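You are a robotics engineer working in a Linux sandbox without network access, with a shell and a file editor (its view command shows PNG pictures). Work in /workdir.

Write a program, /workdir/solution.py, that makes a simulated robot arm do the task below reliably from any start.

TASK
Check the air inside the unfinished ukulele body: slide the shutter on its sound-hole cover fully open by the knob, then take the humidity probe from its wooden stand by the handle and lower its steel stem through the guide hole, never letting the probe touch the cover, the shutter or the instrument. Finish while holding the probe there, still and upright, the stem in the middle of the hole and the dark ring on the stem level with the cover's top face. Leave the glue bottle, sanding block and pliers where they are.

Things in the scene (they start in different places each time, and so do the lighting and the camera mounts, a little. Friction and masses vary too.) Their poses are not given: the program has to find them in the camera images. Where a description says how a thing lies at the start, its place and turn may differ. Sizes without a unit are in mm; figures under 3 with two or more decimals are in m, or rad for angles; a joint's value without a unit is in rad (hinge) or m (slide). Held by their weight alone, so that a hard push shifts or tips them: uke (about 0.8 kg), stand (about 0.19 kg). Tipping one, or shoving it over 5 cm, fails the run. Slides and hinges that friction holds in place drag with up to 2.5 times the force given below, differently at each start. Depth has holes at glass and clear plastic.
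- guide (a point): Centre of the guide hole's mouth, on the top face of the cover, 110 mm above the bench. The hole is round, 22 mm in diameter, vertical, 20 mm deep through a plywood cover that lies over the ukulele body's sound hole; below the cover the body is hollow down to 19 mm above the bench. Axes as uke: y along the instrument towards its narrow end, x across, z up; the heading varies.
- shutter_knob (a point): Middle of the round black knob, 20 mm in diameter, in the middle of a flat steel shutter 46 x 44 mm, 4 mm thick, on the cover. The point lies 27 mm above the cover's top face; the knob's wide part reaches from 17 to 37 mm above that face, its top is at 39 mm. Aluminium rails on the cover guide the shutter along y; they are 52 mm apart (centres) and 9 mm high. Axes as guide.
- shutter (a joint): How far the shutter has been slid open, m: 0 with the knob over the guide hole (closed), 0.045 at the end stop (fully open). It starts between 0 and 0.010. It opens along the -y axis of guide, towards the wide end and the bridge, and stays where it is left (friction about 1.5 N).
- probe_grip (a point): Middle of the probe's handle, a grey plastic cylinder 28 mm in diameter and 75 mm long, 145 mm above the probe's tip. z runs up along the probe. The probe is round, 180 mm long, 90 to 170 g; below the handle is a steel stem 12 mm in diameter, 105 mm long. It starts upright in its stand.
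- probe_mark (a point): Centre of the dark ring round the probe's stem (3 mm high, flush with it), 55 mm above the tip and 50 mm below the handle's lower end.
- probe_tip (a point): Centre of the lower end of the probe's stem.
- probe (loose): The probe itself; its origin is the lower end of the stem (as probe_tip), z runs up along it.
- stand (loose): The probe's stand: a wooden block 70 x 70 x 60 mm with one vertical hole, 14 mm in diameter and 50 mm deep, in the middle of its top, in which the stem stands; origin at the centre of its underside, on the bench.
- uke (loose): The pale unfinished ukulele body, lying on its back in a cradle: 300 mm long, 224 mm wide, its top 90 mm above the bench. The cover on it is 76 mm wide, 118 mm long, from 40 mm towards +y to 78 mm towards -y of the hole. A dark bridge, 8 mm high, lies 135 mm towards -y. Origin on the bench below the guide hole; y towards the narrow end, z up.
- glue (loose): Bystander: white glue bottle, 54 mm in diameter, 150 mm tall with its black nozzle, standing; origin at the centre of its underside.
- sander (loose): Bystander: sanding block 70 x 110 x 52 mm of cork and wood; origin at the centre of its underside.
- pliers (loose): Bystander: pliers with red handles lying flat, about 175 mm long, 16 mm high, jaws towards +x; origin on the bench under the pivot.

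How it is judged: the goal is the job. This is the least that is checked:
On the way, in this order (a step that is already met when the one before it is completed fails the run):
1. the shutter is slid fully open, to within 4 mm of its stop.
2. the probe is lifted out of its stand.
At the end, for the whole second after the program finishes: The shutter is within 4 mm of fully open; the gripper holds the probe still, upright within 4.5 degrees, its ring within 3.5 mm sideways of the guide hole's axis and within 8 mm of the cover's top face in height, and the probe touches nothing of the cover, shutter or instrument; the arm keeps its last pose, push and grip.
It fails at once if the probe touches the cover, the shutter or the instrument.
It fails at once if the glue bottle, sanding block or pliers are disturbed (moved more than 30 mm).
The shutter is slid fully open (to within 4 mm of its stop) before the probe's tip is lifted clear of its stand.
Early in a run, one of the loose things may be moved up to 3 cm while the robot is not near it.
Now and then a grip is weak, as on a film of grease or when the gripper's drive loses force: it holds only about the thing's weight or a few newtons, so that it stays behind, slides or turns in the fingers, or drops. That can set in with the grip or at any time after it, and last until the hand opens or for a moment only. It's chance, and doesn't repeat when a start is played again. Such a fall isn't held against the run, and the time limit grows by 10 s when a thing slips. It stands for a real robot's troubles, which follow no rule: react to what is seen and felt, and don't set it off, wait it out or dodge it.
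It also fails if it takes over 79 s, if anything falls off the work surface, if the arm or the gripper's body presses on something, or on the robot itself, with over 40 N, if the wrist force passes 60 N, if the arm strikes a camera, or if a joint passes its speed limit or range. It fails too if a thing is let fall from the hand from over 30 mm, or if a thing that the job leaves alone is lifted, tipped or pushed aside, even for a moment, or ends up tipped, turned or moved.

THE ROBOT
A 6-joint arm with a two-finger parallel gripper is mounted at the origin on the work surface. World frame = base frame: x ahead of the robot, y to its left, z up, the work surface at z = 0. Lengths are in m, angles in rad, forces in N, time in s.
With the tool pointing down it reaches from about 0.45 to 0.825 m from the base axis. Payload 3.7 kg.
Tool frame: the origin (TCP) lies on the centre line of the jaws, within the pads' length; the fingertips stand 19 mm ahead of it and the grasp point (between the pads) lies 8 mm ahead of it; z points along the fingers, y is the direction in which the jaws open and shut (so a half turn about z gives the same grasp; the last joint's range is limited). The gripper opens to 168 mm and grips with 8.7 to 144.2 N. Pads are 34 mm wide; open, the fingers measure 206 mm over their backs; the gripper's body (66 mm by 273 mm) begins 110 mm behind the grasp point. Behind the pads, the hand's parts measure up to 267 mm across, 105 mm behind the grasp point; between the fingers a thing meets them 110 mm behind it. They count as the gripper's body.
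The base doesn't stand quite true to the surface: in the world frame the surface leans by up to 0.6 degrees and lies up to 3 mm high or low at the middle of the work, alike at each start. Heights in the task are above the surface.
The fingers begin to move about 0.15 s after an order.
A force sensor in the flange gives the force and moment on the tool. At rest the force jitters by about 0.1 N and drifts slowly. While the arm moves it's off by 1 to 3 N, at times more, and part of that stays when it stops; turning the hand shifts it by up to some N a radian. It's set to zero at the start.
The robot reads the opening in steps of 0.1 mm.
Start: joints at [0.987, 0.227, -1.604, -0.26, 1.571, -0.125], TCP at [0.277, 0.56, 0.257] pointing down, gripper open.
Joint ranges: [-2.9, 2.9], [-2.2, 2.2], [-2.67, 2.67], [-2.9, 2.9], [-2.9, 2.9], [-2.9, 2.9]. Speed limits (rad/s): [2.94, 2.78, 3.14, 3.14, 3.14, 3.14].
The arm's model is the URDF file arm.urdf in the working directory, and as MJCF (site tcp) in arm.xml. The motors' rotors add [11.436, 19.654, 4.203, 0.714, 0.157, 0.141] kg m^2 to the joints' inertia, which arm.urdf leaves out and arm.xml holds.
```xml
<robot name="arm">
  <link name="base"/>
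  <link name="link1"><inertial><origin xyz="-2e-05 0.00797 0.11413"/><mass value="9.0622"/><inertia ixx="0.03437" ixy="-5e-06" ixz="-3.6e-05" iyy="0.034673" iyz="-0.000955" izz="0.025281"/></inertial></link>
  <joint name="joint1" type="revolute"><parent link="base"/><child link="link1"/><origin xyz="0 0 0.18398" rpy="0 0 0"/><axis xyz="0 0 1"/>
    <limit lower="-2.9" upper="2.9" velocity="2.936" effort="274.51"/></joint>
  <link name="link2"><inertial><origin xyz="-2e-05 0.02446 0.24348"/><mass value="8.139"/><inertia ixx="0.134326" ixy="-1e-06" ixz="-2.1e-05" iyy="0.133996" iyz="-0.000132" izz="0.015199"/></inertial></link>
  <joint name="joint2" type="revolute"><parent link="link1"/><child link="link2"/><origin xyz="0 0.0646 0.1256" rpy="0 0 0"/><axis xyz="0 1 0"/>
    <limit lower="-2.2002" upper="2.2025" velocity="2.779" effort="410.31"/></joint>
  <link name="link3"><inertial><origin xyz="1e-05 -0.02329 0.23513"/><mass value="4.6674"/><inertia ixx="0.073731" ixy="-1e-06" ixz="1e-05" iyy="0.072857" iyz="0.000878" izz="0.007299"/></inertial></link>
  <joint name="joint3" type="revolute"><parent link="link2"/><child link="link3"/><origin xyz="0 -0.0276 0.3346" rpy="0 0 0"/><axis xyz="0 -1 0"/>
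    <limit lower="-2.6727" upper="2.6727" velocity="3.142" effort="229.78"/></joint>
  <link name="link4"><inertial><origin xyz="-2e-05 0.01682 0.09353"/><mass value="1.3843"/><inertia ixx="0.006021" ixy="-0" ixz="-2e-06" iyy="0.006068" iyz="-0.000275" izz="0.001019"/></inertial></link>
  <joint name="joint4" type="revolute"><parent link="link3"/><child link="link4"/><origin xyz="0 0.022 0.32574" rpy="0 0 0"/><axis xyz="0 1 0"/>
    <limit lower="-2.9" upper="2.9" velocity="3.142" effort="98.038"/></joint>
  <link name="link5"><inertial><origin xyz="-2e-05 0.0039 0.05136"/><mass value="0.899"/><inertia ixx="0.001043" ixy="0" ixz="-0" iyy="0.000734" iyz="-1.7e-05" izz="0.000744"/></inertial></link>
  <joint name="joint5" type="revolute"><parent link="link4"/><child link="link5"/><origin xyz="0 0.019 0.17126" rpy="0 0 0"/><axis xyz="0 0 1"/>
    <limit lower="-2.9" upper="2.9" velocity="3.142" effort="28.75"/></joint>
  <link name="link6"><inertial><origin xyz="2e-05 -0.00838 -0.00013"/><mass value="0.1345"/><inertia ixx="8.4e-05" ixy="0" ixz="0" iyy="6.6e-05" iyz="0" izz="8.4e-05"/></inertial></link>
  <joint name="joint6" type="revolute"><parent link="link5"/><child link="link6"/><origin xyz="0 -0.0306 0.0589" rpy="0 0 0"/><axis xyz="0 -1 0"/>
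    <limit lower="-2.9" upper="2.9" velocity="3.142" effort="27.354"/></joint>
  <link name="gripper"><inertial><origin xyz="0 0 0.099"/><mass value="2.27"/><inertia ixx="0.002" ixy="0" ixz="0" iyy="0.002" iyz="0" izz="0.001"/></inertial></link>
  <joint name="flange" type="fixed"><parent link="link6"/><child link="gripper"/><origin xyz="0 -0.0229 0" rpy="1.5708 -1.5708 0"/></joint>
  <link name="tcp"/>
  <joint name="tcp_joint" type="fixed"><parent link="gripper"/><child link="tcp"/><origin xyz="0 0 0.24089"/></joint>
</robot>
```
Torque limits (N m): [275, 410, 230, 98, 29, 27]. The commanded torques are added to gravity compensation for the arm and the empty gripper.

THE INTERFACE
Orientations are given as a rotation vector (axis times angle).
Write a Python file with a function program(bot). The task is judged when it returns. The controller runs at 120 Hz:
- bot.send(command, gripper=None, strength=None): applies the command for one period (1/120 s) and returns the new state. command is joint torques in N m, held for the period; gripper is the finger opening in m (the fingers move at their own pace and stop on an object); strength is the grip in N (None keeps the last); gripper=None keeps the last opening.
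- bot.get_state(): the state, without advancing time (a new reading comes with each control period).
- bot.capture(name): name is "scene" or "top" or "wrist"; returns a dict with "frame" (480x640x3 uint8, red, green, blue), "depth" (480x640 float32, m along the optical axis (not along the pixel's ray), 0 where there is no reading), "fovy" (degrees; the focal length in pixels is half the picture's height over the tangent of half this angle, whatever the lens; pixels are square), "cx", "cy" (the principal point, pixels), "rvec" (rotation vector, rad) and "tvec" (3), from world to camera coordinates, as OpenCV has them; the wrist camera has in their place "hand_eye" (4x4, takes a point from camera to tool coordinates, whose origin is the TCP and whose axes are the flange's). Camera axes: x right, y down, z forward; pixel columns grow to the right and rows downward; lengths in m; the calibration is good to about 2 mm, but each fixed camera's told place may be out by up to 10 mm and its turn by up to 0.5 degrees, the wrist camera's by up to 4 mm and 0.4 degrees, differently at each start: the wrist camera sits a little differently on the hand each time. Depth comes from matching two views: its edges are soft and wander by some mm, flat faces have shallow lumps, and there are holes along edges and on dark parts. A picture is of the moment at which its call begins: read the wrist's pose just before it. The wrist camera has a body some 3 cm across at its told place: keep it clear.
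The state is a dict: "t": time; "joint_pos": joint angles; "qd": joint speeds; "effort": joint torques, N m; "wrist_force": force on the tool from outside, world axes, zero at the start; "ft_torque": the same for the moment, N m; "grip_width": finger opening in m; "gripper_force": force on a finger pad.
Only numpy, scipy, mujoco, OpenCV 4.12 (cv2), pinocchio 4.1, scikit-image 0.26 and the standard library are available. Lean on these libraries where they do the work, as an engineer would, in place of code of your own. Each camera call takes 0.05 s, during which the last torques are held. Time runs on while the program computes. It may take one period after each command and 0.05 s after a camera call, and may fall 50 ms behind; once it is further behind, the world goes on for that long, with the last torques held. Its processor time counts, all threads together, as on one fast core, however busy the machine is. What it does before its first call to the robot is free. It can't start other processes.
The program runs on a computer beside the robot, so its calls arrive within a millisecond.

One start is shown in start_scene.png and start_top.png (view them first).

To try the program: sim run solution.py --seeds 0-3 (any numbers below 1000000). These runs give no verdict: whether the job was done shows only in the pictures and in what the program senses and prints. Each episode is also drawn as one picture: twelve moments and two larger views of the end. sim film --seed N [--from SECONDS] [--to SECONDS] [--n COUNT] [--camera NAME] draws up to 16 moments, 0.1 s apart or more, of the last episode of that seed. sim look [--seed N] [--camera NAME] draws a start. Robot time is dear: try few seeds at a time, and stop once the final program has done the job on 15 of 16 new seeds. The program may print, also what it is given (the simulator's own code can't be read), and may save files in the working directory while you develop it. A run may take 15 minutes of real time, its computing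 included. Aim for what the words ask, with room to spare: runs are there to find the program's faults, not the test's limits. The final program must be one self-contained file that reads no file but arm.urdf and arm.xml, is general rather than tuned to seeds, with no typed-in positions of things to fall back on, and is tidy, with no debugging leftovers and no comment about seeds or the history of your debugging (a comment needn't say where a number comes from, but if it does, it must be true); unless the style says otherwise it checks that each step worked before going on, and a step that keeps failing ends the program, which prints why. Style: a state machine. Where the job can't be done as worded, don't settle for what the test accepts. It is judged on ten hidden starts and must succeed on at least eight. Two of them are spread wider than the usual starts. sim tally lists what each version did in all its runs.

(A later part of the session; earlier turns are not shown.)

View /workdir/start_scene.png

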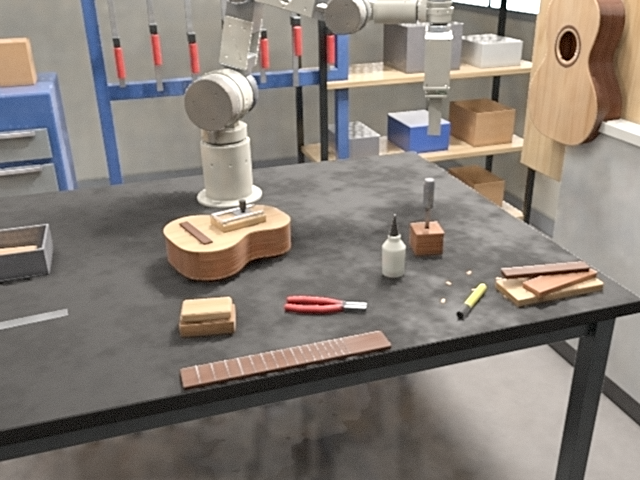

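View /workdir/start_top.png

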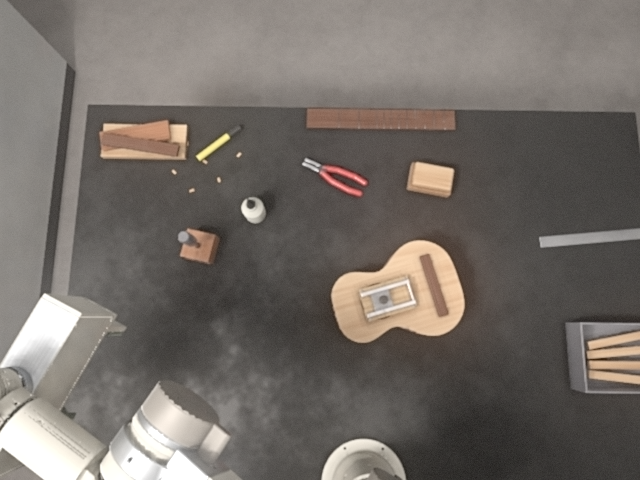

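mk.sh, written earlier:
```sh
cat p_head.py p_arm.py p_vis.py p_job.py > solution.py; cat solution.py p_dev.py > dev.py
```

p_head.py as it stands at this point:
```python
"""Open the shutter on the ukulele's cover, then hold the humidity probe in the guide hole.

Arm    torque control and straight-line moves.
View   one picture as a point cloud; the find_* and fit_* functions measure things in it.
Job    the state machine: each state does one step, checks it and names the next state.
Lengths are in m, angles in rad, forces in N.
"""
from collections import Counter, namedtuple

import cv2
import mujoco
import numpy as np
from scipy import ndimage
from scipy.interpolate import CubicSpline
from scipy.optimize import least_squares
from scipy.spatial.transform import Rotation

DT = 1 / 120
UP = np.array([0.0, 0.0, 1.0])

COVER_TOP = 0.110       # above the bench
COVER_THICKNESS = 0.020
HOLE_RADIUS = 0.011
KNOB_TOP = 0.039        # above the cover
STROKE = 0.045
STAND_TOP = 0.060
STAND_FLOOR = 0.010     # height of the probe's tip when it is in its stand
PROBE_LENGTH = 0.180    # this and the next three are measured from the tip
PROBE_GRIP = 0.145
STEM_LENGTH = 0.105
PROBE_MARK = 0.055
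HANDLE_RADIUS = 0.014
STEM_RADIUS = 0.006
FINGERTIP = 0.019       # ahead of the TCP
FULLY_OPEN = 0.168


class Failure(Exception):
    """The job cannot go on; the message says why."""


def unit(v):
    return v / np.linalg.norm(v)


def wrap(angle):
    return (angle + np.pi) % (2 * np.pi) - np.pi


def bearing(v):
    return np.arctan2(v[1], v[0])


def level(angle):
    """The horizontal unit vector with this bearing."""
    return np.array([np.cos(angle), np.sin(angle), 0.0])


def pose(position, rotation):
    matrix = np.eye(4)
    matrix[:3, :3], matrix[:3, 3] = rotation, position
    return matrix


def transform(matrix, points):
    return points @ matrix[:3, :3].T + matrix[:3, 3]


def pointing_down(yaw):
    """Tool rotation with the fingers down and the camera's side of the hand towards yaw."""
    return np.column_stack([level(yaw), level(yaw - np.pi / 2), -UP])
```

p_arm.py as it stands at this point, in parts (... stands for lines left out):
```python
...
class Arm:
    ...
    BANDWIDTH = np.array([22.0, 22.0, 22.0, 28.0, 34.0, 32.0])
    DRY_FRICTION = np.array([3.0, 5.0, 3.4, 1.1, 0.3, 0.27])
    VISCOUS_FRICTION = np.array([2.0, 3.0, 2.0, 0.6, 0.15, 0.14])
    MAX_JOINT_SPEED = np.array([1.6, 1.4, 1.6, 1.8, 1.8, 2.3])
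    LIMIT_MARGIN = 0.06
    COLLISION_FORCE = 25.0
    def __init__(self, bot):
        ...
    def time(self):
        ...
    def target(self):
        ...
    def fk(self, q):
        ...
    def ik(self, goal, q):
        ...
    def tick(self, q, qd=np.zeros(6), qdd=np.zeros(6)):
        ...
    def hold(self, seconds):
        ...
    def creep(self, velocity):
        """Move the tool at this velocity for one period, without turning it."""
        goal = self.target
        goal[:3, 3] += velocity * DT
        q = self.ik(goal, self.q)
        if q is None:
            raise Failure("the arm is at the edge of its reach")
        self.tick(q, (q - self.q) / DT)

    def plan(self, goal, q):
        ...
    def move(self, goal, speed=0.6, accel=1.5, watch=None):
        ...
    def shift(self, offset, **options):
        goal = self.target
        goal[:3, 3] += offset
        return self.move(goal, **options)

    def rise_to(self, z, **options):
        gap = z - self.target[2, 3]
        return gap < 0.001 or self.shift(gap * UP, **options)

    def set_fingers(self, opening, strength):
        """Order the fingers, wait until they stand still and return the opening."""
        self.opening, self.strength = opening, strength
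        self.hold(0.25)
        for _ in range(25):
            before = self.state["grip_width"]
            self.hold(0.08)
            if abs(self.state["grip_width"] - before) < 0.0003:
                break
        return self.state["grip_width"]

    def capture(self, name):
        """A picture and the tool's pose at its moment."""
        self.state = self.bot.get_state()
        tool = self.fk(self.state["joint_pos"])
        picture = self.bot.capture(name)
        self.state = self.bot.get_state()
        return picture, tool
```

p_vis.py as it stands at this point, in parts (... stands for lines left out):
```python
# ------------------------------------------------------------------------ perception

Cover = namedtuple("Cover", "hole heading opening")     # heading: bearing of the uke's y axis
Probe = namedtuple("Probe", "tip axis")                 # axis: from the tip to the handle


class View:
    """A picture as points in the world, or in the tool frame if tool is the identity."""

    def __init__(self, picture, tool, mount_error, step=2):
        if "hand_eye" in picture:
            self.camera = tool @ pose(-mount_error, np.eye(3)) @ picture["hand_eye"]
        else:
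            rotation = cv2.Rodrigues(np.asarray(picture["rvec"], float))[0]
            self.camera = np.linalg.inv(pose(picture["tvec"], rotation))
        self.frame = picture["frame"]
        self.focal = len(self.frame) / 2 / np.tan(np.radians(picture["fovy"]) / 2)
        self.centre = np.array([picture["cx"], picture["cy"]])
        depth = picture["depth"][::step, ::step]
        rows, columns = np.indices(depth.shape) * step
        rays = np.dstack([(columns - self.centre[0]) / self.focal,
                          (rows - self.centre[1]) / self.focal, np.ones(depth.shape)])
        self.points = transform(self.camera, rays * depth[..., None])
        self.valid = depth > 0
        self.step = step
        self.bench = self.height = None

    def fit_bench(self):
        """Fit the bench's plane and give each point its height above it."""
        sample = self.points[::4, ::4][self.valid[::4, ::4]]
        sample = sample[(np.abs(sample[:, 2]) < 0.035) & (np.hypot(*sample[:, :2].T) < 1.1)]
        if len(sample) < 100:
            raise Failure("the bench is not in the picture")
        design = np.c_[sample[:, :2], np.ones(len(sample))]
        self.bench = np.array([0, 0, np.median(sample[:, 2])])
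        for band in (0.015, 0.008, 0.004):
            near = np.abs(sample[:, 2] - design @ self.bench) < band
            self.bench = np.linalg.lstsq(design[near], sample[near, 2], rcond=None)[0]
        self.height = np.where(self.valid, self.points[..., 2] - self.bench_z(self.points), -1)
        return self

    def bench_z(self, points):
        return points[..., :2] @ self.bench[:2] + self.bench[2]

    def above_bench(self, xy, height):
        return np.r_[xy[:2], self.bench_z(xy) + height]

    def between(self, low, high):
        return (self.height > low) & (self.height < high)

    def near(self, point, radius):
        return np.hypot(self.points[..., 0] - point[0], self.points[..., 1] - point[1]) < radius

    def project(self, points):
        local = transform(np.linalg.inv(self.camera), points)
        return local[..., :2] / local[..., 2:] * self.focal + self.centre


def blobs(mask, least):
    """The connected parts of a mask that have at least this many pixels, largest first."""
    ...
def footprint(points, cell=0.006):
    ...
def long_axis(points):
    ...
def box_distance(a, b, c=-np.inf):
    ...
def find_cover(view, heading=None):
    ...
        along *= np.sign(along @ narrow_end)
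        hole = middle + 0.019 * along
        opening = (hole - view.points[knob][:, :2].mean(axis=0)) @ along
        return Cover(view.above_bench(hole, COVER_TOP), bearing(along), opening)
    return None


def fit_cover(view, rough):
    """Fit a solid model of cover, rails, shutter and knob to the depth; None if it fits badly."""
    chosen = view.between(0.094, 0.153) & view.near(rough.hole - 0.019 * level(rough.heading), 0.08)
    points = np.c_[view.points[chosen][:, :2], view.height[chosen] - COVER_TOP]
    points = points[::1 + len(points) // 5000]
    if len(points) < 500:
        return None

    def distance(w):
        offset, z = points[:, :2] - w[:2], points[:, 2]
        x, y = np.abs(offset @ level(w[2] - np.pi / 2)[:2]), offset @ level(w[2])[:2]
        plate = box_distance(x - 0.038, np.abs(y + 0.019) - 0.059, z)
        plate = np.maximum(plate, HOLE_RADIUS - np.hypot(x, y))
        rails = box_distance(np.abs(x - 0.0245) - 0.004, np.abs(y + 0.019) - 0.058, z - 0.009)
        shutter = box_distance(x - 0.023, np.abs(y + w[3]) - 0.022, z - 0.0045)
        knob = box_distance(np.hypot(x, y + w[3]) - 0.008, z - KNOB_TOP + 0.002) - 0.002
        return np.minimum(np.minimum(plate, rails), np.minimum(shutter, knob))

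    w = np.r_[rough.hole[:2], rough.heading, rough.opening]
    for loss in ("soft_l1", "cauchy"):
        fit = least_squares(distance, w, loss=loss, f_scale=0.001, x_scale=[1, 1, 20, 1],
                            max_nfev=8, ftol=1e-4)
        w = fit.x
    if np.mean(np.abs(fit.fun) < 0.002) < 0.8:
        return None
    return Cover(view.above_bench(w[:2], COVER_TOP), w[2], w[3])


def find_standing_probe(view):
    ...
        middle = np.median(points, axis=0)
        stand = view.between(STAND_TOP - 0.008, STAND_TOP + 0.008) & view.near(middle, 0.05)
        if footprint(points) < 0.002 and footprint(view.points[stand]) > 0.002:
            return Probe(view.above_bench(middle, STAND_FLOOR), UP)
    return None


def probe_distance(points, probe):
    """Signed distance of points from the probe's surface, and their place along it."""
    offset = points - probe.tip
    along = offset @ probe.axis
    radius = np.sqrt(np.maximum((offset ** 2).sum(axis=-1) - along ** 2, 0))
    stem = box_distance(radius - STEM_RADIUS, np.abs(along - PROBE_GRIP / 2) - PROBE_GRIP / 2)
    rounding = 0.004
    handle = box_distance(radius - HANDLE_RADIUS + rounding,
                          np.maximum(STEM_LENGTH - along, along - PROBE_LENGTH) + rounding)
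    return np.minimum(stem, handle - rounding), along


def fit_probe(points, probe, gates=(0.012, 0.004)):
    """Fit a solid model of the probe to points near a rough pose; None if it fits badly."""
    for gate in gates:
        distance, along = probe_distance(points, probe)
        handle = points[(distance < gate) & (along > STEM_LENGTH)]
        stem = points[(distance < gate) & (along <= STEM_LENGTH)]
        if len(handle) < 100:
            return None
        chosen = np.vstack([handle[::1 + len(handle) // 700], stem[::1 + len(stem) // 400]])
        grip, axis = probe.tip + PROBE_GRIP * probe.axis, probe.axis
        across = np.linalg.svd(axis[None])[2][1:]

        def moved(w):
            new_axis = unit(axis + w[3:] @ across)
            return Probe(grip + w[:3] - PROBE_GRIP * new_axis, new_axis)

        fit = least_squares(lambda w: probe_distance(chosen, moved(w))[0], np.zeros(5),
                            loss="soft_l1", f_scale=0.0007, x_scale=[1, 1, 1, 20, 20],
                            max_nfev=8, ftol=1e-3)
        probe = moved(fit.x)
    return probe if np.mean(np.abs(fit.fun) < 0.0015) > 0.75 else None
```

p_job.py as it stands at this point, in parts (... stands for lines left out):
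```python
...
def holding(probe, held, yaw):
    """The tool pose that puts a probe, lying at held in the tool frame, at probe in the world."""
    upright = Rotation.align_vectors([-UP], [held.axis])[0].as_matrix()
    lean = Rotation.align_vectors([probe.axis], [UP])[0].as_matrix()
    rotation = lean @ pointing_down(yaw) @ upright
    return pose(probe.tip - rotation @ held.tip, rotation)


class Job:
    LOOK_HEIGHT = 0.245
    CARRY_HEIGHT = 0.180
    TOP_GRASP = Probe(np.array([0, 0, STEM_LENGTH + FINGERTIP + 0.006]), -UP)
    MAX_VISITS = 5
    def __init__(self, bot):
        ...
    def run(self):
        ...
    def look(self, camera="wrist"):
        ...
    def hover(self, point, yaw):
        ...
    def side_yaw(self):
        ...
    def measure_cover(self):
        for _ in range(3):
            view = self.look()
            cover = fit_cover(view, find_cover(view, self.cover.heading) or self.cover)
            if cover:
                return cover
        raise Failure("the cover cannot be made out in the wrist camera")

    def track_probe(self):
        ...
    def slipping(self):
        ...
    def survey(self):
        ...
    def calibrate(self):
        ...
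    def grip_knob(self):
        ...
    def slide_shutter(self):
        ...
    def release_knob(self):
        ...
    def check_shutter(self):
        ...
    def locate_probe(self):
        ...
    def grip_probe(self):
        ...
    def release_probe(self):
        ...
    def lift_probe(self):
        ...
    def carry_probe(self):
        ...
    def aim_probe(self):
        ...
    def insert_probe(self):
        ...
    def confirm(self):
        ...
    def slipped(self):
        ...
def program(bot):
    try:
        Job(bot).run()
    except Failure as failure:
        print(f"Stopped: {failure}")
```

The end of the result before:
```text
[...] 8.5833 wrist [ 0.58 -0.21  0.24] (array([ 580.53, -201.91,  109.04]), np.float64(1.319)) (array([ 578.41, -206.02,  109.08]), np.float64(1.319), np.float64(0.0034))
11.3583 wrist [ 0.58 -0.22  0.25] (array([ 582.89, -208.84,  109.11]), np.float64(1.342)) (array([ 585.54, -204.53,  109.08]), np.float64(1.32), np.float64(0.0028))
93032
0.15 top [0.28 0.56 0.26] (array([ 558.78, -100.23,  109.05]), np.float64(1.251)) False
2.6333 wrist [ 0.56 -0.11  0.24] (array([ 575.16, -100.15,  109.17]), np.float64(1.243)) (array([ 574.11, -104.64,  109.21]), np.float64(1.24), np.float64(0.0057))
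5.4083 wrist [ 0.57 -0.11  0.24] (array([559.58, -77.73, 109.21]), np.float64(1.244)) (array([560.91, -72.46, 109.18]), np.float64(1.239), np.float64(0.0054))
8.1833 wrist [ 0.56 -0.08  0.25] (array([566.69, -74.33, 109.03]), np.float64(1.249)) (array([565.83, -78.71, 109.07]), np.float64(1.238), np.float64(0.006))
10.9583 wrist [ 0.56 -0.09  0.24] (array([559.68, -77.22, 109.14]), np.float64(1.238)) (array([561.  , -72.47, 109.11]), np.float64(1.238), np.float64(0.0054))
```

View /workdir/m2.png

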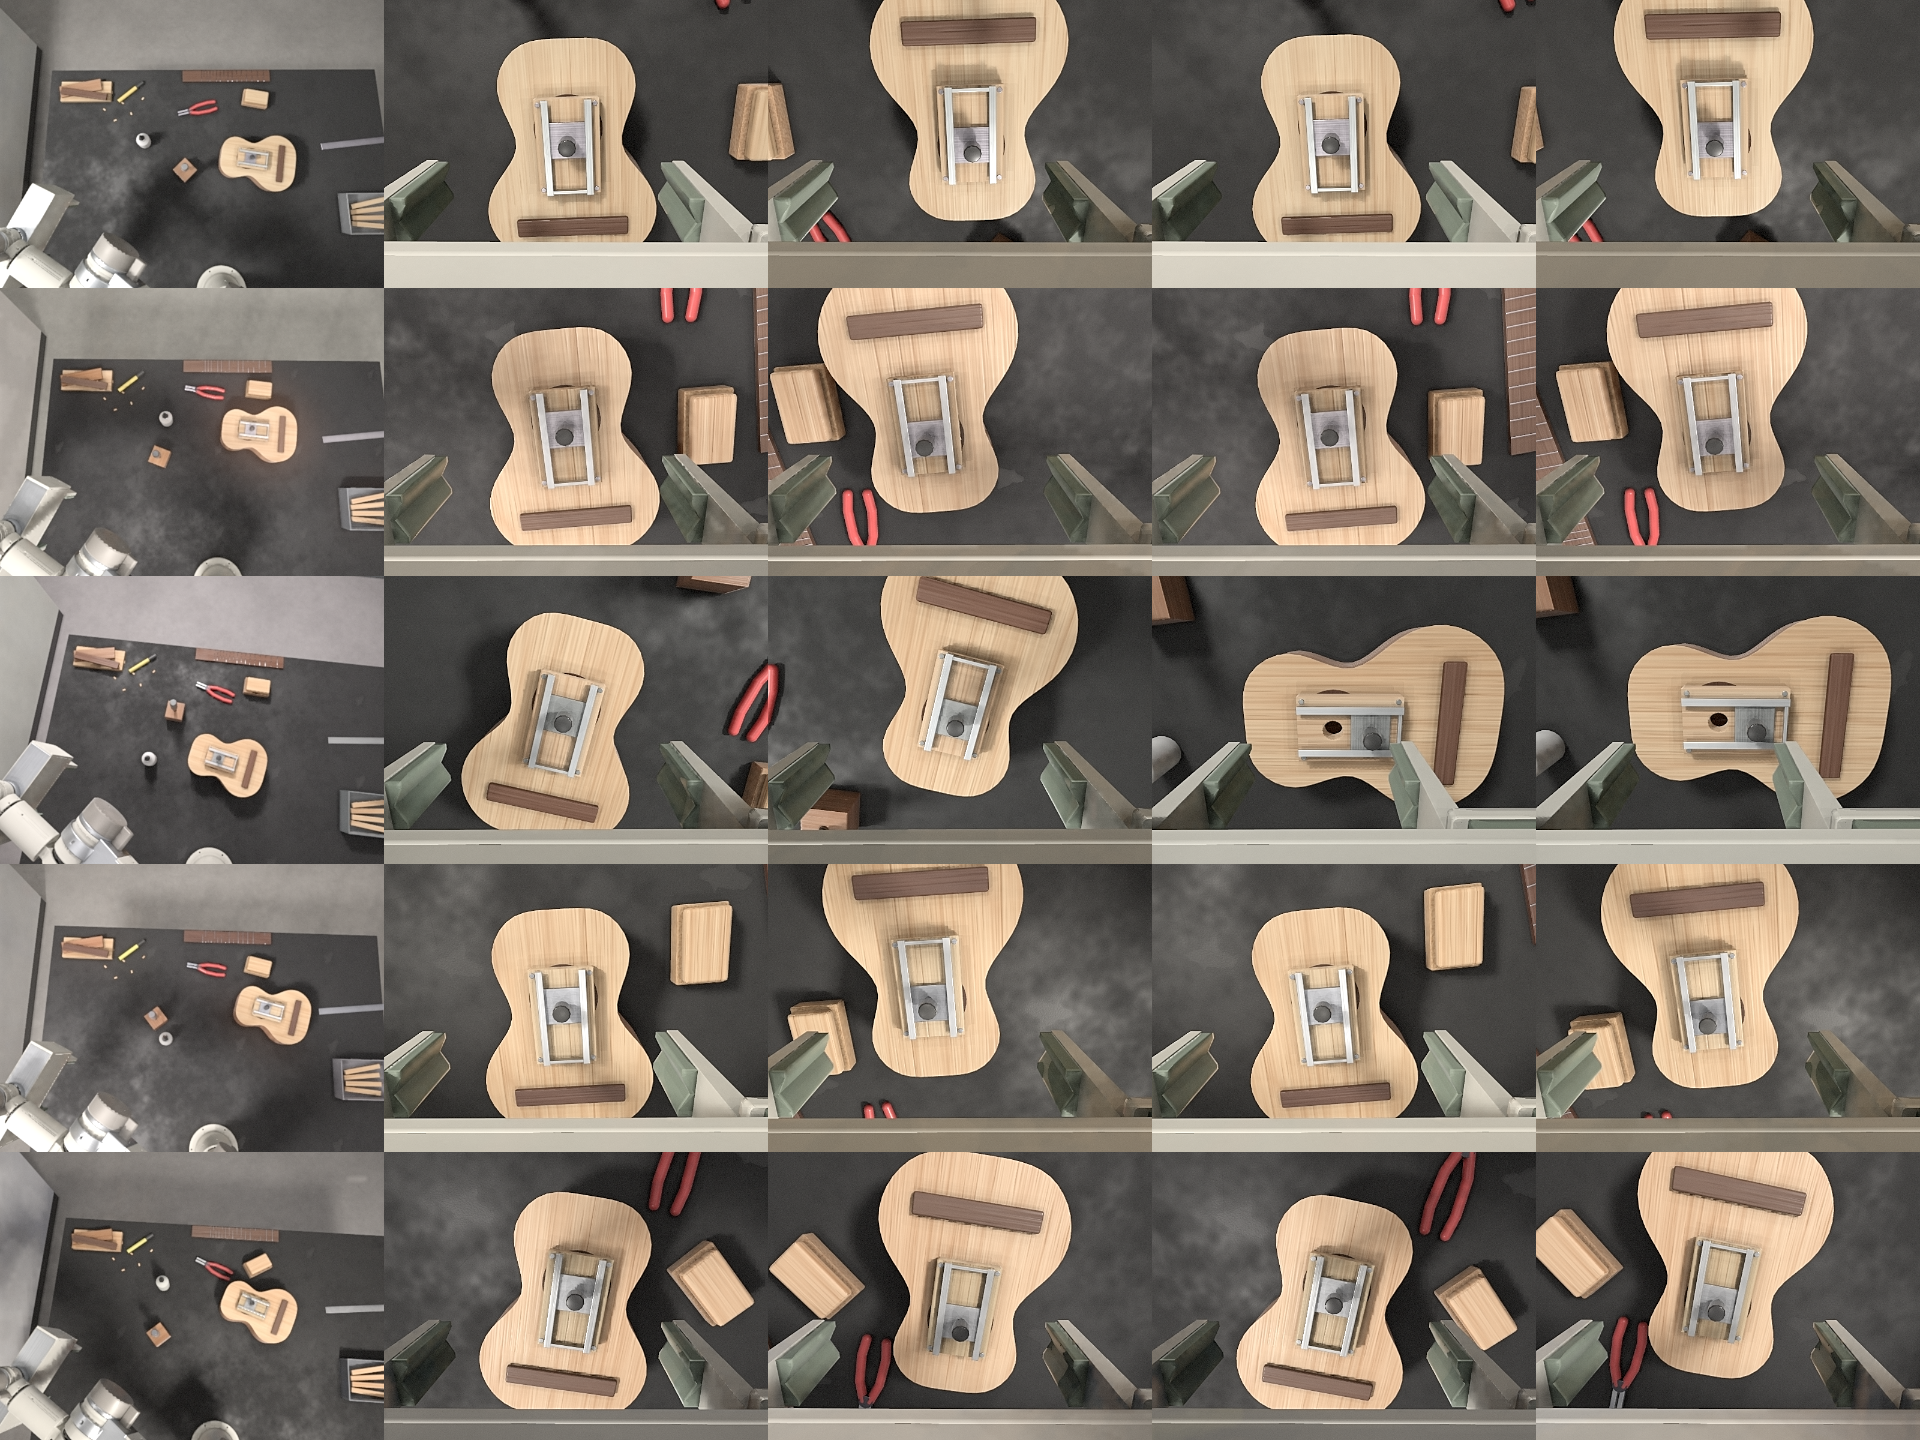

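```bash
cd /workdir; python - <<'E'
s=open('p_head.py').read()
s=s.replace("COVER_THICKNESS = 0.020\n","")
s=s.replace("STAND_TOP = 0.060\n","UKE_FLOOR = 0.019\nSTAND_TOP = 0.060\n")
s=s.replace("FULLY_OPEN = 0.168\n","PAD_HALF_WIDTH = 0.017\nFULLY_OPEN = 0.168\n")
s=s.replace('''def level(angle):''','''def sideways(v):
    """The length of a vector's horizontal part."""
    return np.hypot(v[0], v[1])


def level(angle):''')
s=s.replace('''def pointing_down(yaw):''','''def shifted(matrix, offset):
    return pose(matrix[:3, 3] + offset, matrix[:3, :3])


def turn_between(a, b):
    """The shortest rotation that takes direction a to direction b."""
    return Rotation.align_vectors([b], [a])[0]


def pointing_down(yaw):''')
s=s.replace('''def wrap(angle):
    return (angle + np.pi) % (2 * np.pi) - np.pi


''','')
open('p_head.py','w').write(s)

s=open('p_arm.py').read()
a=s.index('    def plan(');b=s.index('    def move(')
s=s[:a]+'''    def feel(self, offset, speed=0.02, limit=4.0):
        """Creep by offset, stopping at a contact. Returns whether there was one."""
        direction, unloaded = unit(offset), self.force.copy()
        for _ in range(round(np.linalg.norm(offset) / speed / DT)):
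            self.creep(speed * direction)
            if (unloaded - self.force) @ direction > limit:
                return True
        return False

    def plan(self, goal, q):
        """Joint angles along the way from q to goal, or None. The way is straight in radius,
        bearing, height, tilt and spin: long moves go round the base and the wrist never winds up."""
        def coordinates(tool):
            position = tool[:3, 3]
            rotation = Rotation.from_rotvec(-bearing(position) * UP).as_matrix() @ tool[:3, :3]
            tilt = turn_between(-UP, rotation[:, 2])
            spin = bearing(tilt.inv().apply(rotation[:, 0]))
            return np.r_[sideways(position), bearing(position), position[2], spin, tilt.as_rotvec()]

        path = [q]
        for radius, angle, z, spin, *tilt in np.linspace(coordinates(self.fk(q)), coordinates(goal), 13)[1:]:
            rotation = (Rotation.from_rotvec(angle * UP) * Rotation.from_rotvec(tilt)).as_matrix()
            q = self.ik(pose(radius * level(angle) + z * UP, rotation @ pointing_down(spin)), q)
            if q is None or np.abs(q - path[-1]).max() > 0.8:
                return None
            path.append(q)
        return np.array(path)

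    def can_visit(self, goals):
        """Whether the arm can pass through these poses with its wrist high and unfolded."""
        q = self.q
        for goal in goals:
            path = self.plan(goal, q)
            if path is None or np.abs(path[:, 3]).max() > 1.5:
                return False
            q = path[-1]
            self.fk(q)
            if self.data.body("link4").xpos[2] < 0.2:
                return False
        return True

'''+s[b:]
s=s.replace('''        goal = self.target
        goal[:3, 3] += velocity * DT
        q = self.ik(goal, self.q)
''','''        q = self.ik(shifted(self.target, velocity * DT), self.q)
''')
s=s.replace('''        goal = self.target
        goal[:3, 3] += offset
        return self.move(goal, **options)
''','''        return self.move(shifted(self.target, offset), **options)
''')
s=s.replace('''    def set_fingers(self, opening, strength):
        """Order the fingers, wait until they stand still and return the opening."""
        self.opening, self.strength = opening, strength
        self.hold(0.25)
        for _ in range(25):
''','''    def set_fingers(self, opening, strength=None):
        """Order the fingers, wait until they stand still and return the opening."""
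        if opening != self.opening:
            self.opening, self.strength = opening, strength
            self.hold(0.25)
        for _ in range(25):
''')
s=s.replace('''    def capture(self, name):''','''    def capture(self, name):''')
open('p_arm.py','w').write(s)

s=open('p_vis.py').read()
a=s.index('class View');b=s.index('    def bench_z')
s=s[:a]+'''class View:
    """A picture as points in the world, or in the tool frame if tool is the identity."""

    def __init__(self, picture, tool, mount_error):
        if "hand_eye" in picture:
            camera, step = tool @ shifted(picture["hand_eye"], -mount_error), 2
        else:
            rotation = Rotation.from_rotvec(picture["rvec"]).as_matrix()
            camera, step = np.linalg.inv(pose(picture["tvec"], rotation)), 1
        focal = len(picture["depth"]) / 2 / np.tan(np.radians(picture["fovy"]) / 2)
        depth = picture["depth"][::step, ::step]
        rows, columns = np.indices(depth.shape) * step
        rays = np.dstack([(columns - picture["cx"]) / focal, (rows - picture["cy"]) / focal,
                          np.ones(depth.shape)])
        self.points = transform(camera, rays * depth[..., None])
        self.valid = depth > 0
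        self.colour = picture["frame"][::step, ::step]
        self.bench = self.height = None

    def fit_bench(self):
        """Fit the bench's plane and give each point its height above it."""
        sample = self.points[::4, ::4][self.valid[::4, ::4]]
        sample = sample[(np.abs(sample[:, 2]) < 0.035) & (np.hypot(*sample[:, :2].T) < 1.1)]
        if len(sample) < 100:
            raise Failure("the bench is not in the picture")
        design = np.c_[sample[:, :2], np.ones(len(sample))]
        self.bench = np.array([0, 0, np.median(sample[:, 2])])
        for band in (0.015, 0.008, 0.004):
            near = np.abs(sample[:, 2] - design @ self.bench) < band
            self.bench = np.linalg.lstsq(design[near], sample[near, 2], rcond=None)[0]
        self.height = np.where(self.valid, self.points[..., 2] - self.bench_z(self.points), -1)

'''+s[b:]
a=s.index('\n    def project');b=s.index('\n\ndef blobs')
s=s[:a]+s[b:]
a=s.index('def fit_cover');b=s.index('def probe_distance')
s=s[:a]+'''def cover_distance(points, cover):
    """Signed distance of points from the cover with its rails, shutter and knob."""
    offset = points - cover.hole
    x, y = np.abs(offset @ level(cover.heading - np.pi / 2)), offset @ level(cover.heading)
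    z, from_knob = offset[..., 2], y + cover.opening
    plate = box_distance(x - 0.038, np.abs(y + 0.019) - 0.059, z)
    plate = np.maximum(plate, HOLE_RADIUS - np.hypot(x, y))
    rails = box_distance(np.abs(x - 0.0245) - 0.004, np.abs(y + 0.019) - 0.058, z - 0.009)
    shutter = box_distance(x - 0.023, np.abs(from_knob) - 0.022, z - 0.0045)
    knob = box_distance(np.hypot(x, from_knob) - 0.008, z - KNOB_TOP + 0.002) - 0.002
    return np.minimum(np.minimum(plate, rails), np.minimum(shutter, knob))


def fit_cover(view, rough):
    """Fit the cover's model to the depth near a rough pose; None if it fits badly."""
    chosen = view.between(0.094, 0.153) & view.near(rough.hole - 0.019 * level(rough.heading), 0.08)
    points = np.c_[view.points[chosen][:, :2], view.height[chosen] - COVER_TOP]
    points = points[::1 + len(points) // 4000]
    if len(points) < 500:
        return None
    w = np.r_[rough.hole[:2], rough.heading, rough.opening]
    for loss in ("soft_l1", "cauchy"):
        fit = least_squares(lambda w: cover_distance(points, Cover(np.r_[w[:2], 0], *w[2:])), w,
                            loss=loss, f_scale=0.001, x_scale=[1, 1, 20, 1], max_nfev=8, ftol=1e-4)
        w = fit.x
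    if np.mean(np.abs(fit.fun) < 0.002) < 0.8:
        return None
    return Cover(view.above_bench(w[:2], COVER_TOP), w[2], w[3])


def fit_stand(view, rough):
    """The middle of the stand's top face, from a block fitted near rough; None if it is not there."""
    top = next(blobs(view.between(STAND_TOP - 0.004, STAND_TOP + 0.004) & view.near(rough, 0.065), 200), None)
    if top is None:
        return None
    middle, _, degrees = cv2.minAreaRect(view.points[top][:, :2].astype(np.float32))
    chosen = view.between(0.03, STAND_TOP + 0.004) & view.near(middle, 0.052)
    points = np.c_[view.points[chosen][:, :2], view.height[chosen] - STAND_TOP]

    def distance(w):
        offset = points - np.r_[w[:2], 0]
        block = box_distance(np.abs(offset @ level(w[2])) - 0.035,
                             np.abs(offset @ level(w[2] + np.pi / 2)) - 0.035, offset[:, 2])
        return np.maximum(block, 0.007 - np.hypot(offset[:, 0], offset[:, 1]))

    fit = least_squares(distance, np.r_[middle, np.radians(degrees)], loss="soft_l1",
                        f_scale=0.001, x_scale=[1, 1, 20], max_nfev=10)
    return view.above_bench(fit.x, STAND_TOP) if np.mean(np.abs(fit.fun) < 0.002) > 0.8 else None


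'''+s[b:]
s=s.replace("def fit_probe(points, probe, gates=(0.012, 0.004)):\n    \"\"\"Fit a solid model of the probe to points near a rough pose; None if it fits badly.\"\"\"",
"def fit_probe(points, probe, gates=(0.012, 0.004)):\n    \"\"\"Fit the probe's model to the points within each gate in turn; None if it fits badly.\"\"\"")
s+='''def find_upright_probes(view):
    """Rough poses of what could be the upright probe: small tops at the height of its handle."""
    for top in blobs(view.between(0.172, 0.21), 8):
        points = view.points[top]
        if footprint(points) < 0.002:
            middle = np.r_[np.median(points[:, :2], axis=0), np.percentile(points[:, 2], 80)]
            yield Probe(middle - PROBE_LENGTH * UP, UP)


def find_stand(view):
    """The rough place of the stand's top face with the probe in it, or None."""
    for probe in find_upright_probes(view):
        face = view.between(STAND_TOP - 0.008, STAND_TOP + 0.008) & view.near(probe.tip, 0.05)
        if footprint(view.points[face]) > 0.002:
            return view.above_bench(probe.tip, STAND_TOP)
    return None


def find_fallen_probes(view, cover):
    """Rough poses of what could be the lying probe: grey lumps of its handle's size, either way round."""
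    saturation = cv2.cvtColor(np.ascontiguousarray(view.colour), cv2.COLOR_RGB2HSV)[..., 1]
    grey = (saturation < 60) & view.between(0.018, 0.2)
    grey[grey] = cover_distance(view.points[grey], cover) > 0.004
    for lump in blobs(grey, 120):
        points = view.points[lump]
        axis = long_axis(points)
        if 0.045 < np.ptp(points @ axis) < 0.19:
            grip = np.median(points, axis=0) - 0.01 * UP
            yield Probe(grip - PROBE_GRIP * axis, axis)
            yield Probe(grip + PROBE_GRIP * axis, -axis)


def probe_points(view, rough):
    """The points that may belong to a probe near rough, without what it stands in or lies on."""
    chosen = view.valid & view.near(rough.tip + PROBE_LENGTH / 2 * rough.axis, 0.13)
    if rough.axis[2] > 0.9:
        return view.points[chosen & (view.height > COVER_TOP + 0.012)]
    return view.points[chosen & (view.height > 0.005) & ~view.between(0.086, 0.094)]


def find_probe(view, cover):
    """The probe's pose, upright or fallen, or None."""
    for rough in find_upright_probes(view):
        probe = fit_probe(probe_points(view, rough), rough)
        if probe:
            return probe
    best, most = None, 30
    for rough in find_fallen_probes(view, cover):
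        points = probe_points(view, rough)
        probe = fit_probe(points, rough, (0.012, 0.006, 0.004))
        if probe:
            distance, along = probe_distance(points, probe)
            on_stem = np.sum((np.abs(distance) < 0.002) & (along < STEM_LENGTH - 0.01))
            if on_stem > most:
                best, most = probe, on_stem
    return best


'''
open('p_vis.py','w').write(s)
E
cat > p_job.py <<'E'
# ---------------------------------------------------------------------------- grasps

TOP_GRASP = Probe((STEM_LENGTH + FINGERTIP + 0.006) * UP, -UP)      # in the tool frame
GRASP_OPENING = 0.05


def holding(probe, held, yaw):
    """The tool pose that puts a probe, lying at held in the tool frame, at probe in the world."""
    rotation = (turn_between(UP, probe.axis).as_matrix() @ pointing_down(yaw)
                @ turn_between(held.axis, -UP).as_matrix())
    return pose(probe.tip - rotation @ held.tip, rotation)


def in_frame(matrix, probe):
    return Probe(transform(matrix, probe.tip), matrix[:3, :3] @ probe.axis)


def grasp_poses(probe):
    """Tool poses for taking the probe by its handle, best first. A lying probe is taken
    with the hand slanted, so that a slant the other way stands it upright."""
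    if probe.axis[2] > 0.9:
        for degrees in (0, 30, -30, 60, -60, 90, -90):
            yield holding(probe, TOP_GRASP, bearing(probe.tip) + np.radians(degrees))
        return
    towards_tip = level(bearing(-probe.axis))
    for slant in np.radians([42, 30, 18]):
        z = np.sin(slant) * towards_tip - np.cos(slant) * UP
        lowest_corner = FINGERTIP * np.cos(slant) + PAD_HALF_WIDTH * np.sin(slant)
        position = probe.tip + (PROBE_GRIP + 0.003) * probe.axis + (lowest_corner - 0.012) * UP
        for side in (1, -1):
            y = side * np.cross(towards_tip, UP)
            yield pose(position, np.column_stack([np.cross(y, z), y, z]))


def hand_is_clear(tool, obstacles):
    """Whether fingers, body and camera can come to this pose, along the fingers, without meeting a point."""
    x, y, z = transform(np.linalg.inv(tool), obstacles).T
    fingers = (np.abs(x) < 0.022) & (np.abs(y) < GRASP_OPENING / 2 + 0.025) & (z < FINGERTIP + 0.003)
    body = (np.abs(x) < 0.042) & (np.abs(y) < 0.145) & (z < -0.088)
    camera = (np.abs(x - 0.1) < 0.035) & (np.abs(y) < 0.06) & (z < -0.17)
    return np.sum(fingers | body | camera) < 8


# --------------------------------------------------------------------- state machine

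class Job:
    LOOK_HEIGHT = 0.245     # of the TCP; the fingers clear everything on the bench
    SEARCH_HEIGHT = 0.32
    CARRY_HEIGHT = 0.185    # of the probe's tip; it clears the knob and the glue bottle
    MAX_VISITS = 8

    def __init__(self, bot):
        self.arm = Arm(bot)
        self.mount_error = np.zeros(3)  # of the wrist camera's told place, in the tool frame
        self.hand_eye = None
        self.cover = None
        self.stand = None               # middle of the stand's top face
        self.probe = None               # in the world, when last seen out of the hand
        self.last_place = None          # where to look for the probe first
        self.held = None                # the probe in the tool frame, as last seen
        self.planned = None             # the same, as the current move assumes it
        self.yaw = 0.0                  # of the hand while it holds the probe upright
        self.slips = 0                  # with the current grip
        self.next_check = 0.0
        self.unloaded = None            # wrist force before the knob is gripped

    def run(self):
        state, visits = self.survey, Counter()
        while state is not None:
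            name = state.__name__
            visits[name] += 1
            if visits[name] > self.MAX_VISITS:
                raise Failure(f"step '{name}' keeps failing")
            print(f"{self.arm.time:5.1f} s  {name}")
            state = state()

    # ---- looking

    def look(self, camera="wrist"):
        self.arm.hold(0.15)
        picture, tool = self.arm.capture(camera)
        view = View(picture, tool, self.mount_error)
        if camera == "wrist":
            self.hand_eye = picture["hand_eye"]
        view.fit_bench()
        return view

    def hover(self, point, yaw, height=LOOK_HEIGHT):
        """Move the empty hand over a point, pointing down, keeping within easy reach."""
        position = np.clip(sideways(point), 0.42, 0.78) * level(bearing(point)) + height * UP
        self.arm.rise_to(self.LOOK_HEIGHT - 0.02)
        self.arm.move(pose(position, pointing_down(yaw)))

    def measure_cover(self):
        """The cover, found afresh in a view of the whole of it."""
        for _ in range(3):
            view = self.look()
            cover = fit_cover(view, find_cover(view, self.cover.heading) or self.cover)
            if cover:
                return cover
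        raise Failure("the cover cannot be made out in the wrist camera")

    def track_probe(self):
        """Measure how the probe lies in the hand, update held and return it; None if not seen."""
        picture, tool = self.arm.capture("wrist")
        view = View(picture, np.eye(4), self.mount_error)
        points = view.points[view.valid & (np.abs(view.points[..., 1]) < 0.011)]
        points = points[(points[:, 2] > -0.085) & (points[:, 2] < 0.22)]
        world = transform(tool, points)
        support = self.stand[2] - STAND_TOP + 0.006
        in_stand = (np.hypot(*(world - self.stand)[:, :2].T) < 0.055) & (world[:, 2] < self.stand[2] + 0.006)
        points = points[(world[:, 2] > support) & ~in_stand & (cover_distance(world, self.cover) > 0.004)]
        for angle in (0, 0.2, -0.2, 0.45, -0.45, 0.8, -0.8):
            rough = in_frame(pose(0, Rotation.from_rotvec([0, angle, 0]).as_matrix()), self.held)
            distance, along = probe_distance(points, rough)
            if np.sum(distance < 0.012) < 100:
                continue
            slide = np.percentile(along[distance < 0.012], 98) - PROBE_LENGTH
            rough = Probe(rough.tip + slide * rough.axis, rough.axis)
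            held = fit_probe(points, rough, (0.008,))
            if held and np.linalg.norm(held.tip - rough.tip) > 0.003:
                held = fit_probe(points, held)
            if held:
                self.held = held
                return held
        return None

    def has_slipped(self):
        held = self.track_probe()
        self.next_check = self.arm.time + 0.15
        return held is None or np.linalg.norm(held.tip - self.planned.tip) > 0.003

    def hand_is_empty(self):
        return self.arm.state["grip_width"] < 0.018

    def watch_grip(self):
        """Called every period of a move with the probe; takes a picture now and then."""
        return self.hand_is_empty() or (self.arm.time >= self.next_check and self.has_slipped())

    # ---- moving the held probe

    @property
    def tip(self):
        return transform(self.arm.target, self.held.tip)

    @property
    def held_from_top(self):
        return self.held.axis[2] < -0.95

    def upright_at(self, tip, yaw=None):
        return holding(Probe(tip, UP), self.held, self.yaw if yaw is None else yaw)

    def viewing(self, point, yaw):
        """A pose with the probe upright at carrying height from which the camera sees point."""
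        tool = self.upright_at(np.r_[point[:2], self.CARRY_HEIGHT], yaw)
        if self.held_from_top:
            return tool
        camera = tool @ self.hand_eye
        ray = min((camera[:3, :3] @ [0, row, 1] for row in (-0.25, -0.05)), key=lambda r: unit(r)[2])
        return shifted(tool, point - camera[:3, 3] - ray * (point[2] - camera[2, 3]) / ray[2])

    def move_probe(self, goal, speed):
        """Move while watching the grip. Returns False, with the arm stopped, if the probe slips."""
        self.planned = self.held
        return self.arm.move(goal, speed=speed, accel=1.0, watch=self.watch_grip)

    def lift_clear(self, watch):
        """Raise the probe straight up to carrying height."""
        self.planned = self.held
        height = self.CARRY_HEIGHT + (0.0 if self.tip[2] < self.arm.target[2, 3] - 0.08 else 0.02)
        return self.arm.rise_to(self.arm.target[2, 3] + height - self.tip[2], speed=0.3, accel=1.0, watch=watch)

    # ---- states: the shutter

    def survey(self):
        """Find the cover and the stand roughly with the fixed cameras."""
        for camera in ("top", "scene"):
            view = self.look(camera)
            self.cover = self.cover or find_cover(view)
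            self.stand = find_stand(view) if self.stand is None else self.stand
            if self.cover and self.stand is not None:
                self.last_place = self.stand
                return self.calibrate
        return self.survey

    def calibrate(self):
        """See the cover with the hand turned three ways, to tell its place from the error of the
        camera's mount. Views that disagree mean it was moved meanwhile, and the oldest is retaken."""
        views = []
        for turn in (np.pi / 2, -np.pi / 2, 0.0) * 3:
            self.hover(self.cover.hole - 0.01 * level(self.cover.heading), bearing(self.cover.hole) + turn)
            self.cover = self.measure_cover()
            views = views[-2:] + [(self.cover, self.arm.target[:2, :2])]
            if len(views) < 3:
                continue
            design = np.vstack([np.c_[np.eye(2), rotation] for _, rotation in views])
            seen = np.concatenate([cover.hole[:2] for cover, _ in views])
            solution = np.linalg.lstsq(design, seen, rcond=None)[0]
            if np.abs(design @ solution - seen).max() < 0.0007:
                self.mount_error = np.r_[solution[2:], 0]
                self.cover = self.cover._replace(hole=np.r_[solution[:2], self.cover.hole[2]])
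                return self.approach_knob
        raise Failure("the views of the cover do not agree")

    def above_knob(self, height):
        """The tool pose with the fingertips this high above the cover and the jaws along the slide."""
        cover = self.cover
        yaw = cover.heading - np.pi / 2
        yaw += np.pi * (np.cos(yaw - bearing(cover.hole)) < 0)
        return pose(cover.hole - cover.opening * level(cover.heading) + (height + FINGERTIP) * UP,
                    pointing_down(yaw))

    def approach_knob(self):
        """Come close above the knob and check that it is still where it was seen."""
        self.arm.opening = 0.11
        self.arm.move(self.above_knob(KNOB_TOP + 0.035))
        before, self.cover = self.cover, self.measure_cover()
        return self.grip_knob if sideways(self.cover.hole - before.hole) < 0.005 else self.approach_knob

    def grip_knob(self):
        arm = self.arm
        arm.opening = GRASP_OPENING
        arm.move(self.above_knob(0.018), speed=0.12)
        arm.set_fingers(GRASP_OPENING)
        self.unloaded = arm.force.copy()
        width = arm.set_fingers(0.0, 15.0)
        return self.slide_shutter if abs(width - 0.020) < 0.004 else self.check_shutter

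    def slide_shutter(self):
        """Slide until the stop is felt, yielding to forces across the slide. The pace drops near
        the stop, and the stroke ends just past it in case the instrument gives way instead."""
        arm, direction = self.arm, -level(self.cover.heading)
        stop = arm.target[:3, 3] + (STROKE - self.cover.opening) * direction
        speed, drag = 0.0, []
        while True:
            to_go = (stop - arm.target[:3, 3]) @ direction
            force = arm.force - self.unloaded
            resistance = -force @ direction
            if to_go > 0.004:
                drag.append(resistance)
                limit = 14.0
            else:
                limit = 3.5 + (np.median(drag) if drag else 4.0)
            if resistance > limit or to_go < -0.003:
                return self.check_shutter
            speed = min(speed + 0.1 * DT, np.clip(3 * (to_go - 0.001), 0.004, 0.03))
            arm.creep(speed * direction + 0.0003 * np.clip(force + resistance * direction, -10, 10))

    def check_shutter(self):
        """Let go of the knob and measure how far the shutter is open."""
        arm = self.arm
        arm.set_fingers(GRASP_OPENING, 15.0)
        arm.shift(0.035 * UP)
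        arm.opening = 0.14
        arm.move(pose(np.r_[self.cover.hole[:2], self.LOOK_HEIGHT - 0.02], arm.target[:3, :3]))
        self.cover = self.measure_cover()
        return self.locate_probe if self.cover.opening > STROKE - 0.002 else self.approach_knob

    # ---- states: taking the probe

    def locate_probe(self):
        """Look for the probe where it was last, then along the rest of the arm's reach."""
        self.arm.rise_to(self.LOOK_HEIGHT - 0.02)
        self.arm.opening = FULLY_OPEN
        place, angle = self.last_place, bearing(self.last_place)
        lookouts = [(place, self.LOOK_HEIGHT), (place, self.SEARCH_HEIGHT)]
        lookouts += [(radius * level(angle + turn), self.SEARCH_HEIGHT)
                     for radius, turn in ((0.72, 0.3), (0.72, -0.3), (0.45, -0.45), (0.45, 0.45))]
        for point, height in lookouts:
            self.hover(point, bearing(point), height)
            self.probe = find_probe(self.look(), self.cover)
            if self.probe:
                self.last_place = self.probe.tip + PROBE_LENGTH / 2 * self.probe.axis
                return self.approach_probe
        raise Failure("the probe is nowhere to be seen")

    def approach_probe(self):
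        """Choose a grasp that the arm can reach without touching anything else, and move to its start."""
        arm = self.arm
        self.hover(self.last_place, bearing(self.last_place))
        view = self.look()
        probe = find_probe(view, self.cover)
        if not probe or np.linalg.norm(probe.tip - self.probe.tip) > 0.01:
            return self.locate_probe
        self.probe = probe
        if self.stands_in_stand(probe):
            self.stand = view.above_bench(probe.tip, STAND_TOP)
        obstacles = view.points[view.between(0.008, 0.21) & (view.points[..., 2] < self.LOOK_HEIGHT - 0.03)]
        obstacles = obstacles[probe_distance(obstacles, probe)[0] > 0.008]
        for grasp in grasp_poses(probe):
            start = shifted(grasp, -0.09 * grasp[:3, 2])
            overhead = shifted(start, max(0.0, self.LOOK_HEIGHT - 0.025 - start[2, 3]) * UP)
            if hand_is_clear(shifted(grasp, 0.004 * UP), obstacles) and arm.can_visit([overhead, start, grasp]):
                arm.opening = GRASP_OPENING
                arm.move(overhead)
                arm.set_fingers(GRASP_OPENING)
                arm.move(start, speed=0.3)
                self.held = in_frame(np.linalg.inv(grasp), probe)
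                return self.grip_probe
        raise Failure("the probe lies where the hand cannot take it safely")

    def stands_in_stand(self, probe):
        return probe.axis[2] > 0.9 and probe.tip[2] < self.stand[2] and sideways(probe.tip - self.stand) < 0.06

    def grip_probe(self):
        """Close on the handle; beside a lying probe the fingertips feel for the surface first."""
        arm = self.arm
        fingers = arm.target[:3, 2]
        if self.held_from_top:
            arm.shift(0.09 * fingers, speed=0.2)
        else:
            arm.shift(0.09 * fingers + 0.008 * UP, speed=0.15)
            arm.hold(0.2)
            if arm.feel(-0.012 * UP, speed=0.012):
                arm.shift(0.0015 * UP)
        width = arm.set_fingers(0.0, 60.0)
        self.slips = 0
        if abs(width - 2 * HANDLE_RADIUS) < 0.003 and self.track_probe():
            return self.lift_probe
        return self.release_probe

    def release_probe(self):
        self.arm.set_fingers(GRASP_OPENING)
        self.arm.shift(-0.06 * self.arm.target[:3, 2], speed=0.2)
        return self.locate_probe

    def lift_probe(self):
        """Draw the probe out along its axis, or off the surface it lies on."""
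        direction = self.probe.axis if self.probe.axis[2] > 0.9 else UP
        lifted = self.move_probe(shifted(self.arm.target, 0.065 * direction), speed=0.12)
        return self.carry_probe if lifted else self.assess_slip

    # ---- states: the guide hole

    def carry_probe(self):
        """Bring the probe upright over the cover. A slanted hand leans across the arm, not along it."""
        if not self.lift_clear(self.watch_grip):
            return self.assess_slip
        hole = self.cover.hole
        for degrees in (0, 30, -30) if self.held_from_top else (90, -90, 65, -65, 115, -115):
            yaw = bearing(hole) + np.radians(degrees)
            lookout = self.viewing(hole, yaw)
            if self.arm.can_visit([lookout, self.upright_at(hole - PROBE_MARK * UP, yaw)]):
                self.yaw = yaw
                return self.aim_probe if self.move_probe(lookout, speed=0.5) else self.assess_slip
        raise Failure("the arm cannot hold the probe upright at the guide hole")

    def aim_probe(self):
        """Measure hole and probe with the same camera, so that its errors cancel, and come down to the hole."""
        self.cover = self.measure_cover()
        if self.cover.opening < STROKE - 0.004:
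            raise Failure("the shutter is no longer fully open")
        if self.has_slipped():
            return self.assess_slip
        if not self.held_from_top and not self.move_probe(
                self.upright_at(np.r_[self.cover.hole[:2], self.CARRY_HEIGHT]), speed=0.3):
            return self.assess_slip
        lowered = self.move_probe(self.upright_at(self.cover.hole + 0.02 * UP), speed=0.15)
        return self.insert_probe if lowered else self.assess_slip

    def refine_cover(self):
        """Update the cover from close by, where the hand hides much of it: small changes only."""
        cover = fit_cover(self.look(), self.cover)
        if cover and sideways(cover.hole - self.cover.hole) < 0.0025:
            self.cover = cover

    def insert_probe(self):
        """Centre the stem on the hole's axis, then lower it until the ring is level with the cover."""
        self.refine_cover()
        if self.has_slipped():
            return self.assess_slip
        hole = self.cover.hole
        for tip in (np.r_[hole[:2], self.tip[2]], hole - PROBE_MARK * UP):
            if not self.move_probe(self.upright_at(tip), speed=0.1):
                return self.assess_slip
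        return self.confirm

    def confirm(self):
        """Check that the probe is still, upright and centred, with its ring at the right height."""
        if not self.probe_is_still():
            return self.assess_slip
        self.refine_cover()
        probe = in_frame(self.arm.fk(self.arm.state["joint_pos"]), self.held)
        miss = probe.tip + PROBE_MARK * probe.axis - self.cover.hole
        lean = np.degrees(np.arccos(min(probe.axis[2], 1.0)))
        if sideways(miss) > 0.0015 or abs(miss[2]) > 0.0025 or lean > 2.0:
            return self.insert_probe
        self.arm.hold(0.1)
        print(f"Done: ring {1000 * sideways(miss):.1f} mm off the axis, {1000 * miss[2]:+.1f} mm in height, "
              f"lean {lean:.1f} degrees, shutter open {1000 * self.cover.opening:.1f} mm")
        return None

    # ---- states: a weak grip

    def probe_is_still(self):
        first = self.track_probe()
        self.arm.hold(0.3)
        second = self.track_probe()
        return bool(first and second) and (abs((second.tip - first.tip) @ first.axis) < 0.0005
                                           and np.linalg.norm(second.tip - first.tip) < 0.002)

    def assess_slip(self):
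        """Go on from the probe's new place in the hand if the grip holds again; if not, grip anew."""
        arm = self.arm
        self.slips += 1
        still = self.probe_is_still()
        if self.hand_is_empty() or not self.track_probe():
            if not self.hand_is_empty() and arm.state["gripper_force"] > 5:
                raise Failure("the probe has shifted in the hand and cannot be made out")
            print("The probe has dropped.")
            self.last_place = arm.target[:3, 3]
            return self.locate_probe
        print(f"The probe has slipped by {1000 * np.linalg.norm(self.held.tip - self.planned.tip):.0f} mm.")
        tip, bench = self.tip, self.cover.hole[2] - COVER_TOP
        over_hole = sideways(tip - self.cover.hole) < HOLE_RADIUS and tip[2] < self.cover.hole[2] + 0.025
        in_stand = self.stands_in_stand(in_frame(arm.target, self.held))
        resting = tip[2] < bench + (UKE_FLOOR + 0.003 if over_hole else 0.012)
        overlap = (self.held.tip + PROBE_LENGTH * self.held.axis - FINGERTIP * UP) @ self.held.axis
        secure = still and self.slips < 3 and overlap > 0.025
        if in_stand or (resting and not (secure and over_hole)):
            return self.set_down
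        if not secure and self.held_from_top:
            return self.return_probe
        self.planned = self.held
        return self.insert_probe if over_hole else self.carry_probe

    def return_probe(self):
        """Take the probe back to its stand and feel for the hole there."""
        arm = self.arm
        self.yaw = bearing(self.stand)
        if self.lift_clear(self.hand_is_empty):
            arm.move(self.viewing(self.stand, self.yaw), speed=0.5, accel=1.0, watch=self.hand_is_empty)
        if self.hand_is_empty():
            return self.assess_slip
        stand = fit_stand(self.look(), self.stand)
        self.stand = self.stand if stand is None else stand
        for offset in [np.zeros(3)] + [0.0013 * level(k * np.pi / 3) for k in range(6)]:
            for height in (0.02, 0.004):
                if not self.track_probe():
                    return self.assess_slip
                arm.move(self.upright_at(self.stand + offset + height * UP), speed=0.25, accel=1.0)
            arm.hold(0.1)
            arm.feel(-0.012 * UP, limit=3.0)
            if self.track_probe() and self.tip[2] < self.stand[2] - 0.004:
                return self.set_down
        return self.carry_probe

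    def set_down(self):
        """Lower the probe until it rests on what is below it, ready to be let go."""
        drop = self.tip[2] - (self.stand[2] - STAND_TOP + STAND_FLOOR)
        if self.stands_in_stand(in_frame(self.arm.target, self.held)) and drop > 0.002:
            self.arm.feel(-drop * UP, speed=0.03, limit=6.0)
        self.last_place = self.arm.target[:3, 3]
        return self.release_probe


def program(bot):
    try:
        Job(bot).run()
    except Failure as failure:
        print(f"Stopped: {failure}")
E
cat >> p_dev.py <<'E'
_print=print
def print(*a,**k):
    t=' '.join(map(str,a))
    if ' s  ' in t[:10]: _print('['+t.strip().replace(' s  ',' ')+']',end=' ')
    else: _print(t)
E
cat > f_return.py <<'E'
class DevJob(Job):
    n=0
    def aim_probe(s):
        s.n+=1
        if s.n==1: return s.return_probe
        return super().aim_probe()
    def track_probe(s):
        h=super().track_probe(); return h
    def set_down(s):
        print('tip-stand',(s.tip-s.stand)*1e3); return super().set_down()
    def approach_knob(s):
        print('mount',s.mount_error*1e3); return super().approach_knob()
E
sh mk.sh; cat dev.py f_return.py > dev_r.py; sim run dev_r.py --seeds 7
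```

```text
seed 7: ran (41.27 s, 0.21 s of it while the program computed)
  peaks (forces smoothed over 0.04 s; joint_speed as a share of its limit): {'wrist_N': 8.59, 'joint_speed': 0.73}
  printed:
    [0.0 survey] [0.2 calibrate] [8.0 approach_knob] mount [-0.6534 -0.306   0.    ]
    [9.7 grip_knob] [11.1 slide_shutter] [13.5 check_shutter] [15.2 locate_probe] [16.4 approach_probe] [18.4 grip_probe] [19.8 lift_probe] [20.8 carry_probe] [22.9 aim_probe] [22.9 return_probe] [26.4 set_down] tip-stand [ 0.4854 -0.1107 -8.0229]
    [27.8 release_probe] [28.9 locate_probe] [29.8 approach_probe] [31.7 grip_probe] [33.1 lift_probe] [34.1 carry_probe] [36.2 aim_probe] [37.2 insert_probe] [39.1 confirm] Done: ring 0.7 mm off the axis, -0.1 mm in height, lean 0.1 degrees, shutter open 45.0 mm
    key 63511
seed 7 drawn, picture: /workdir/pics/film_15_7.png
1 run
```

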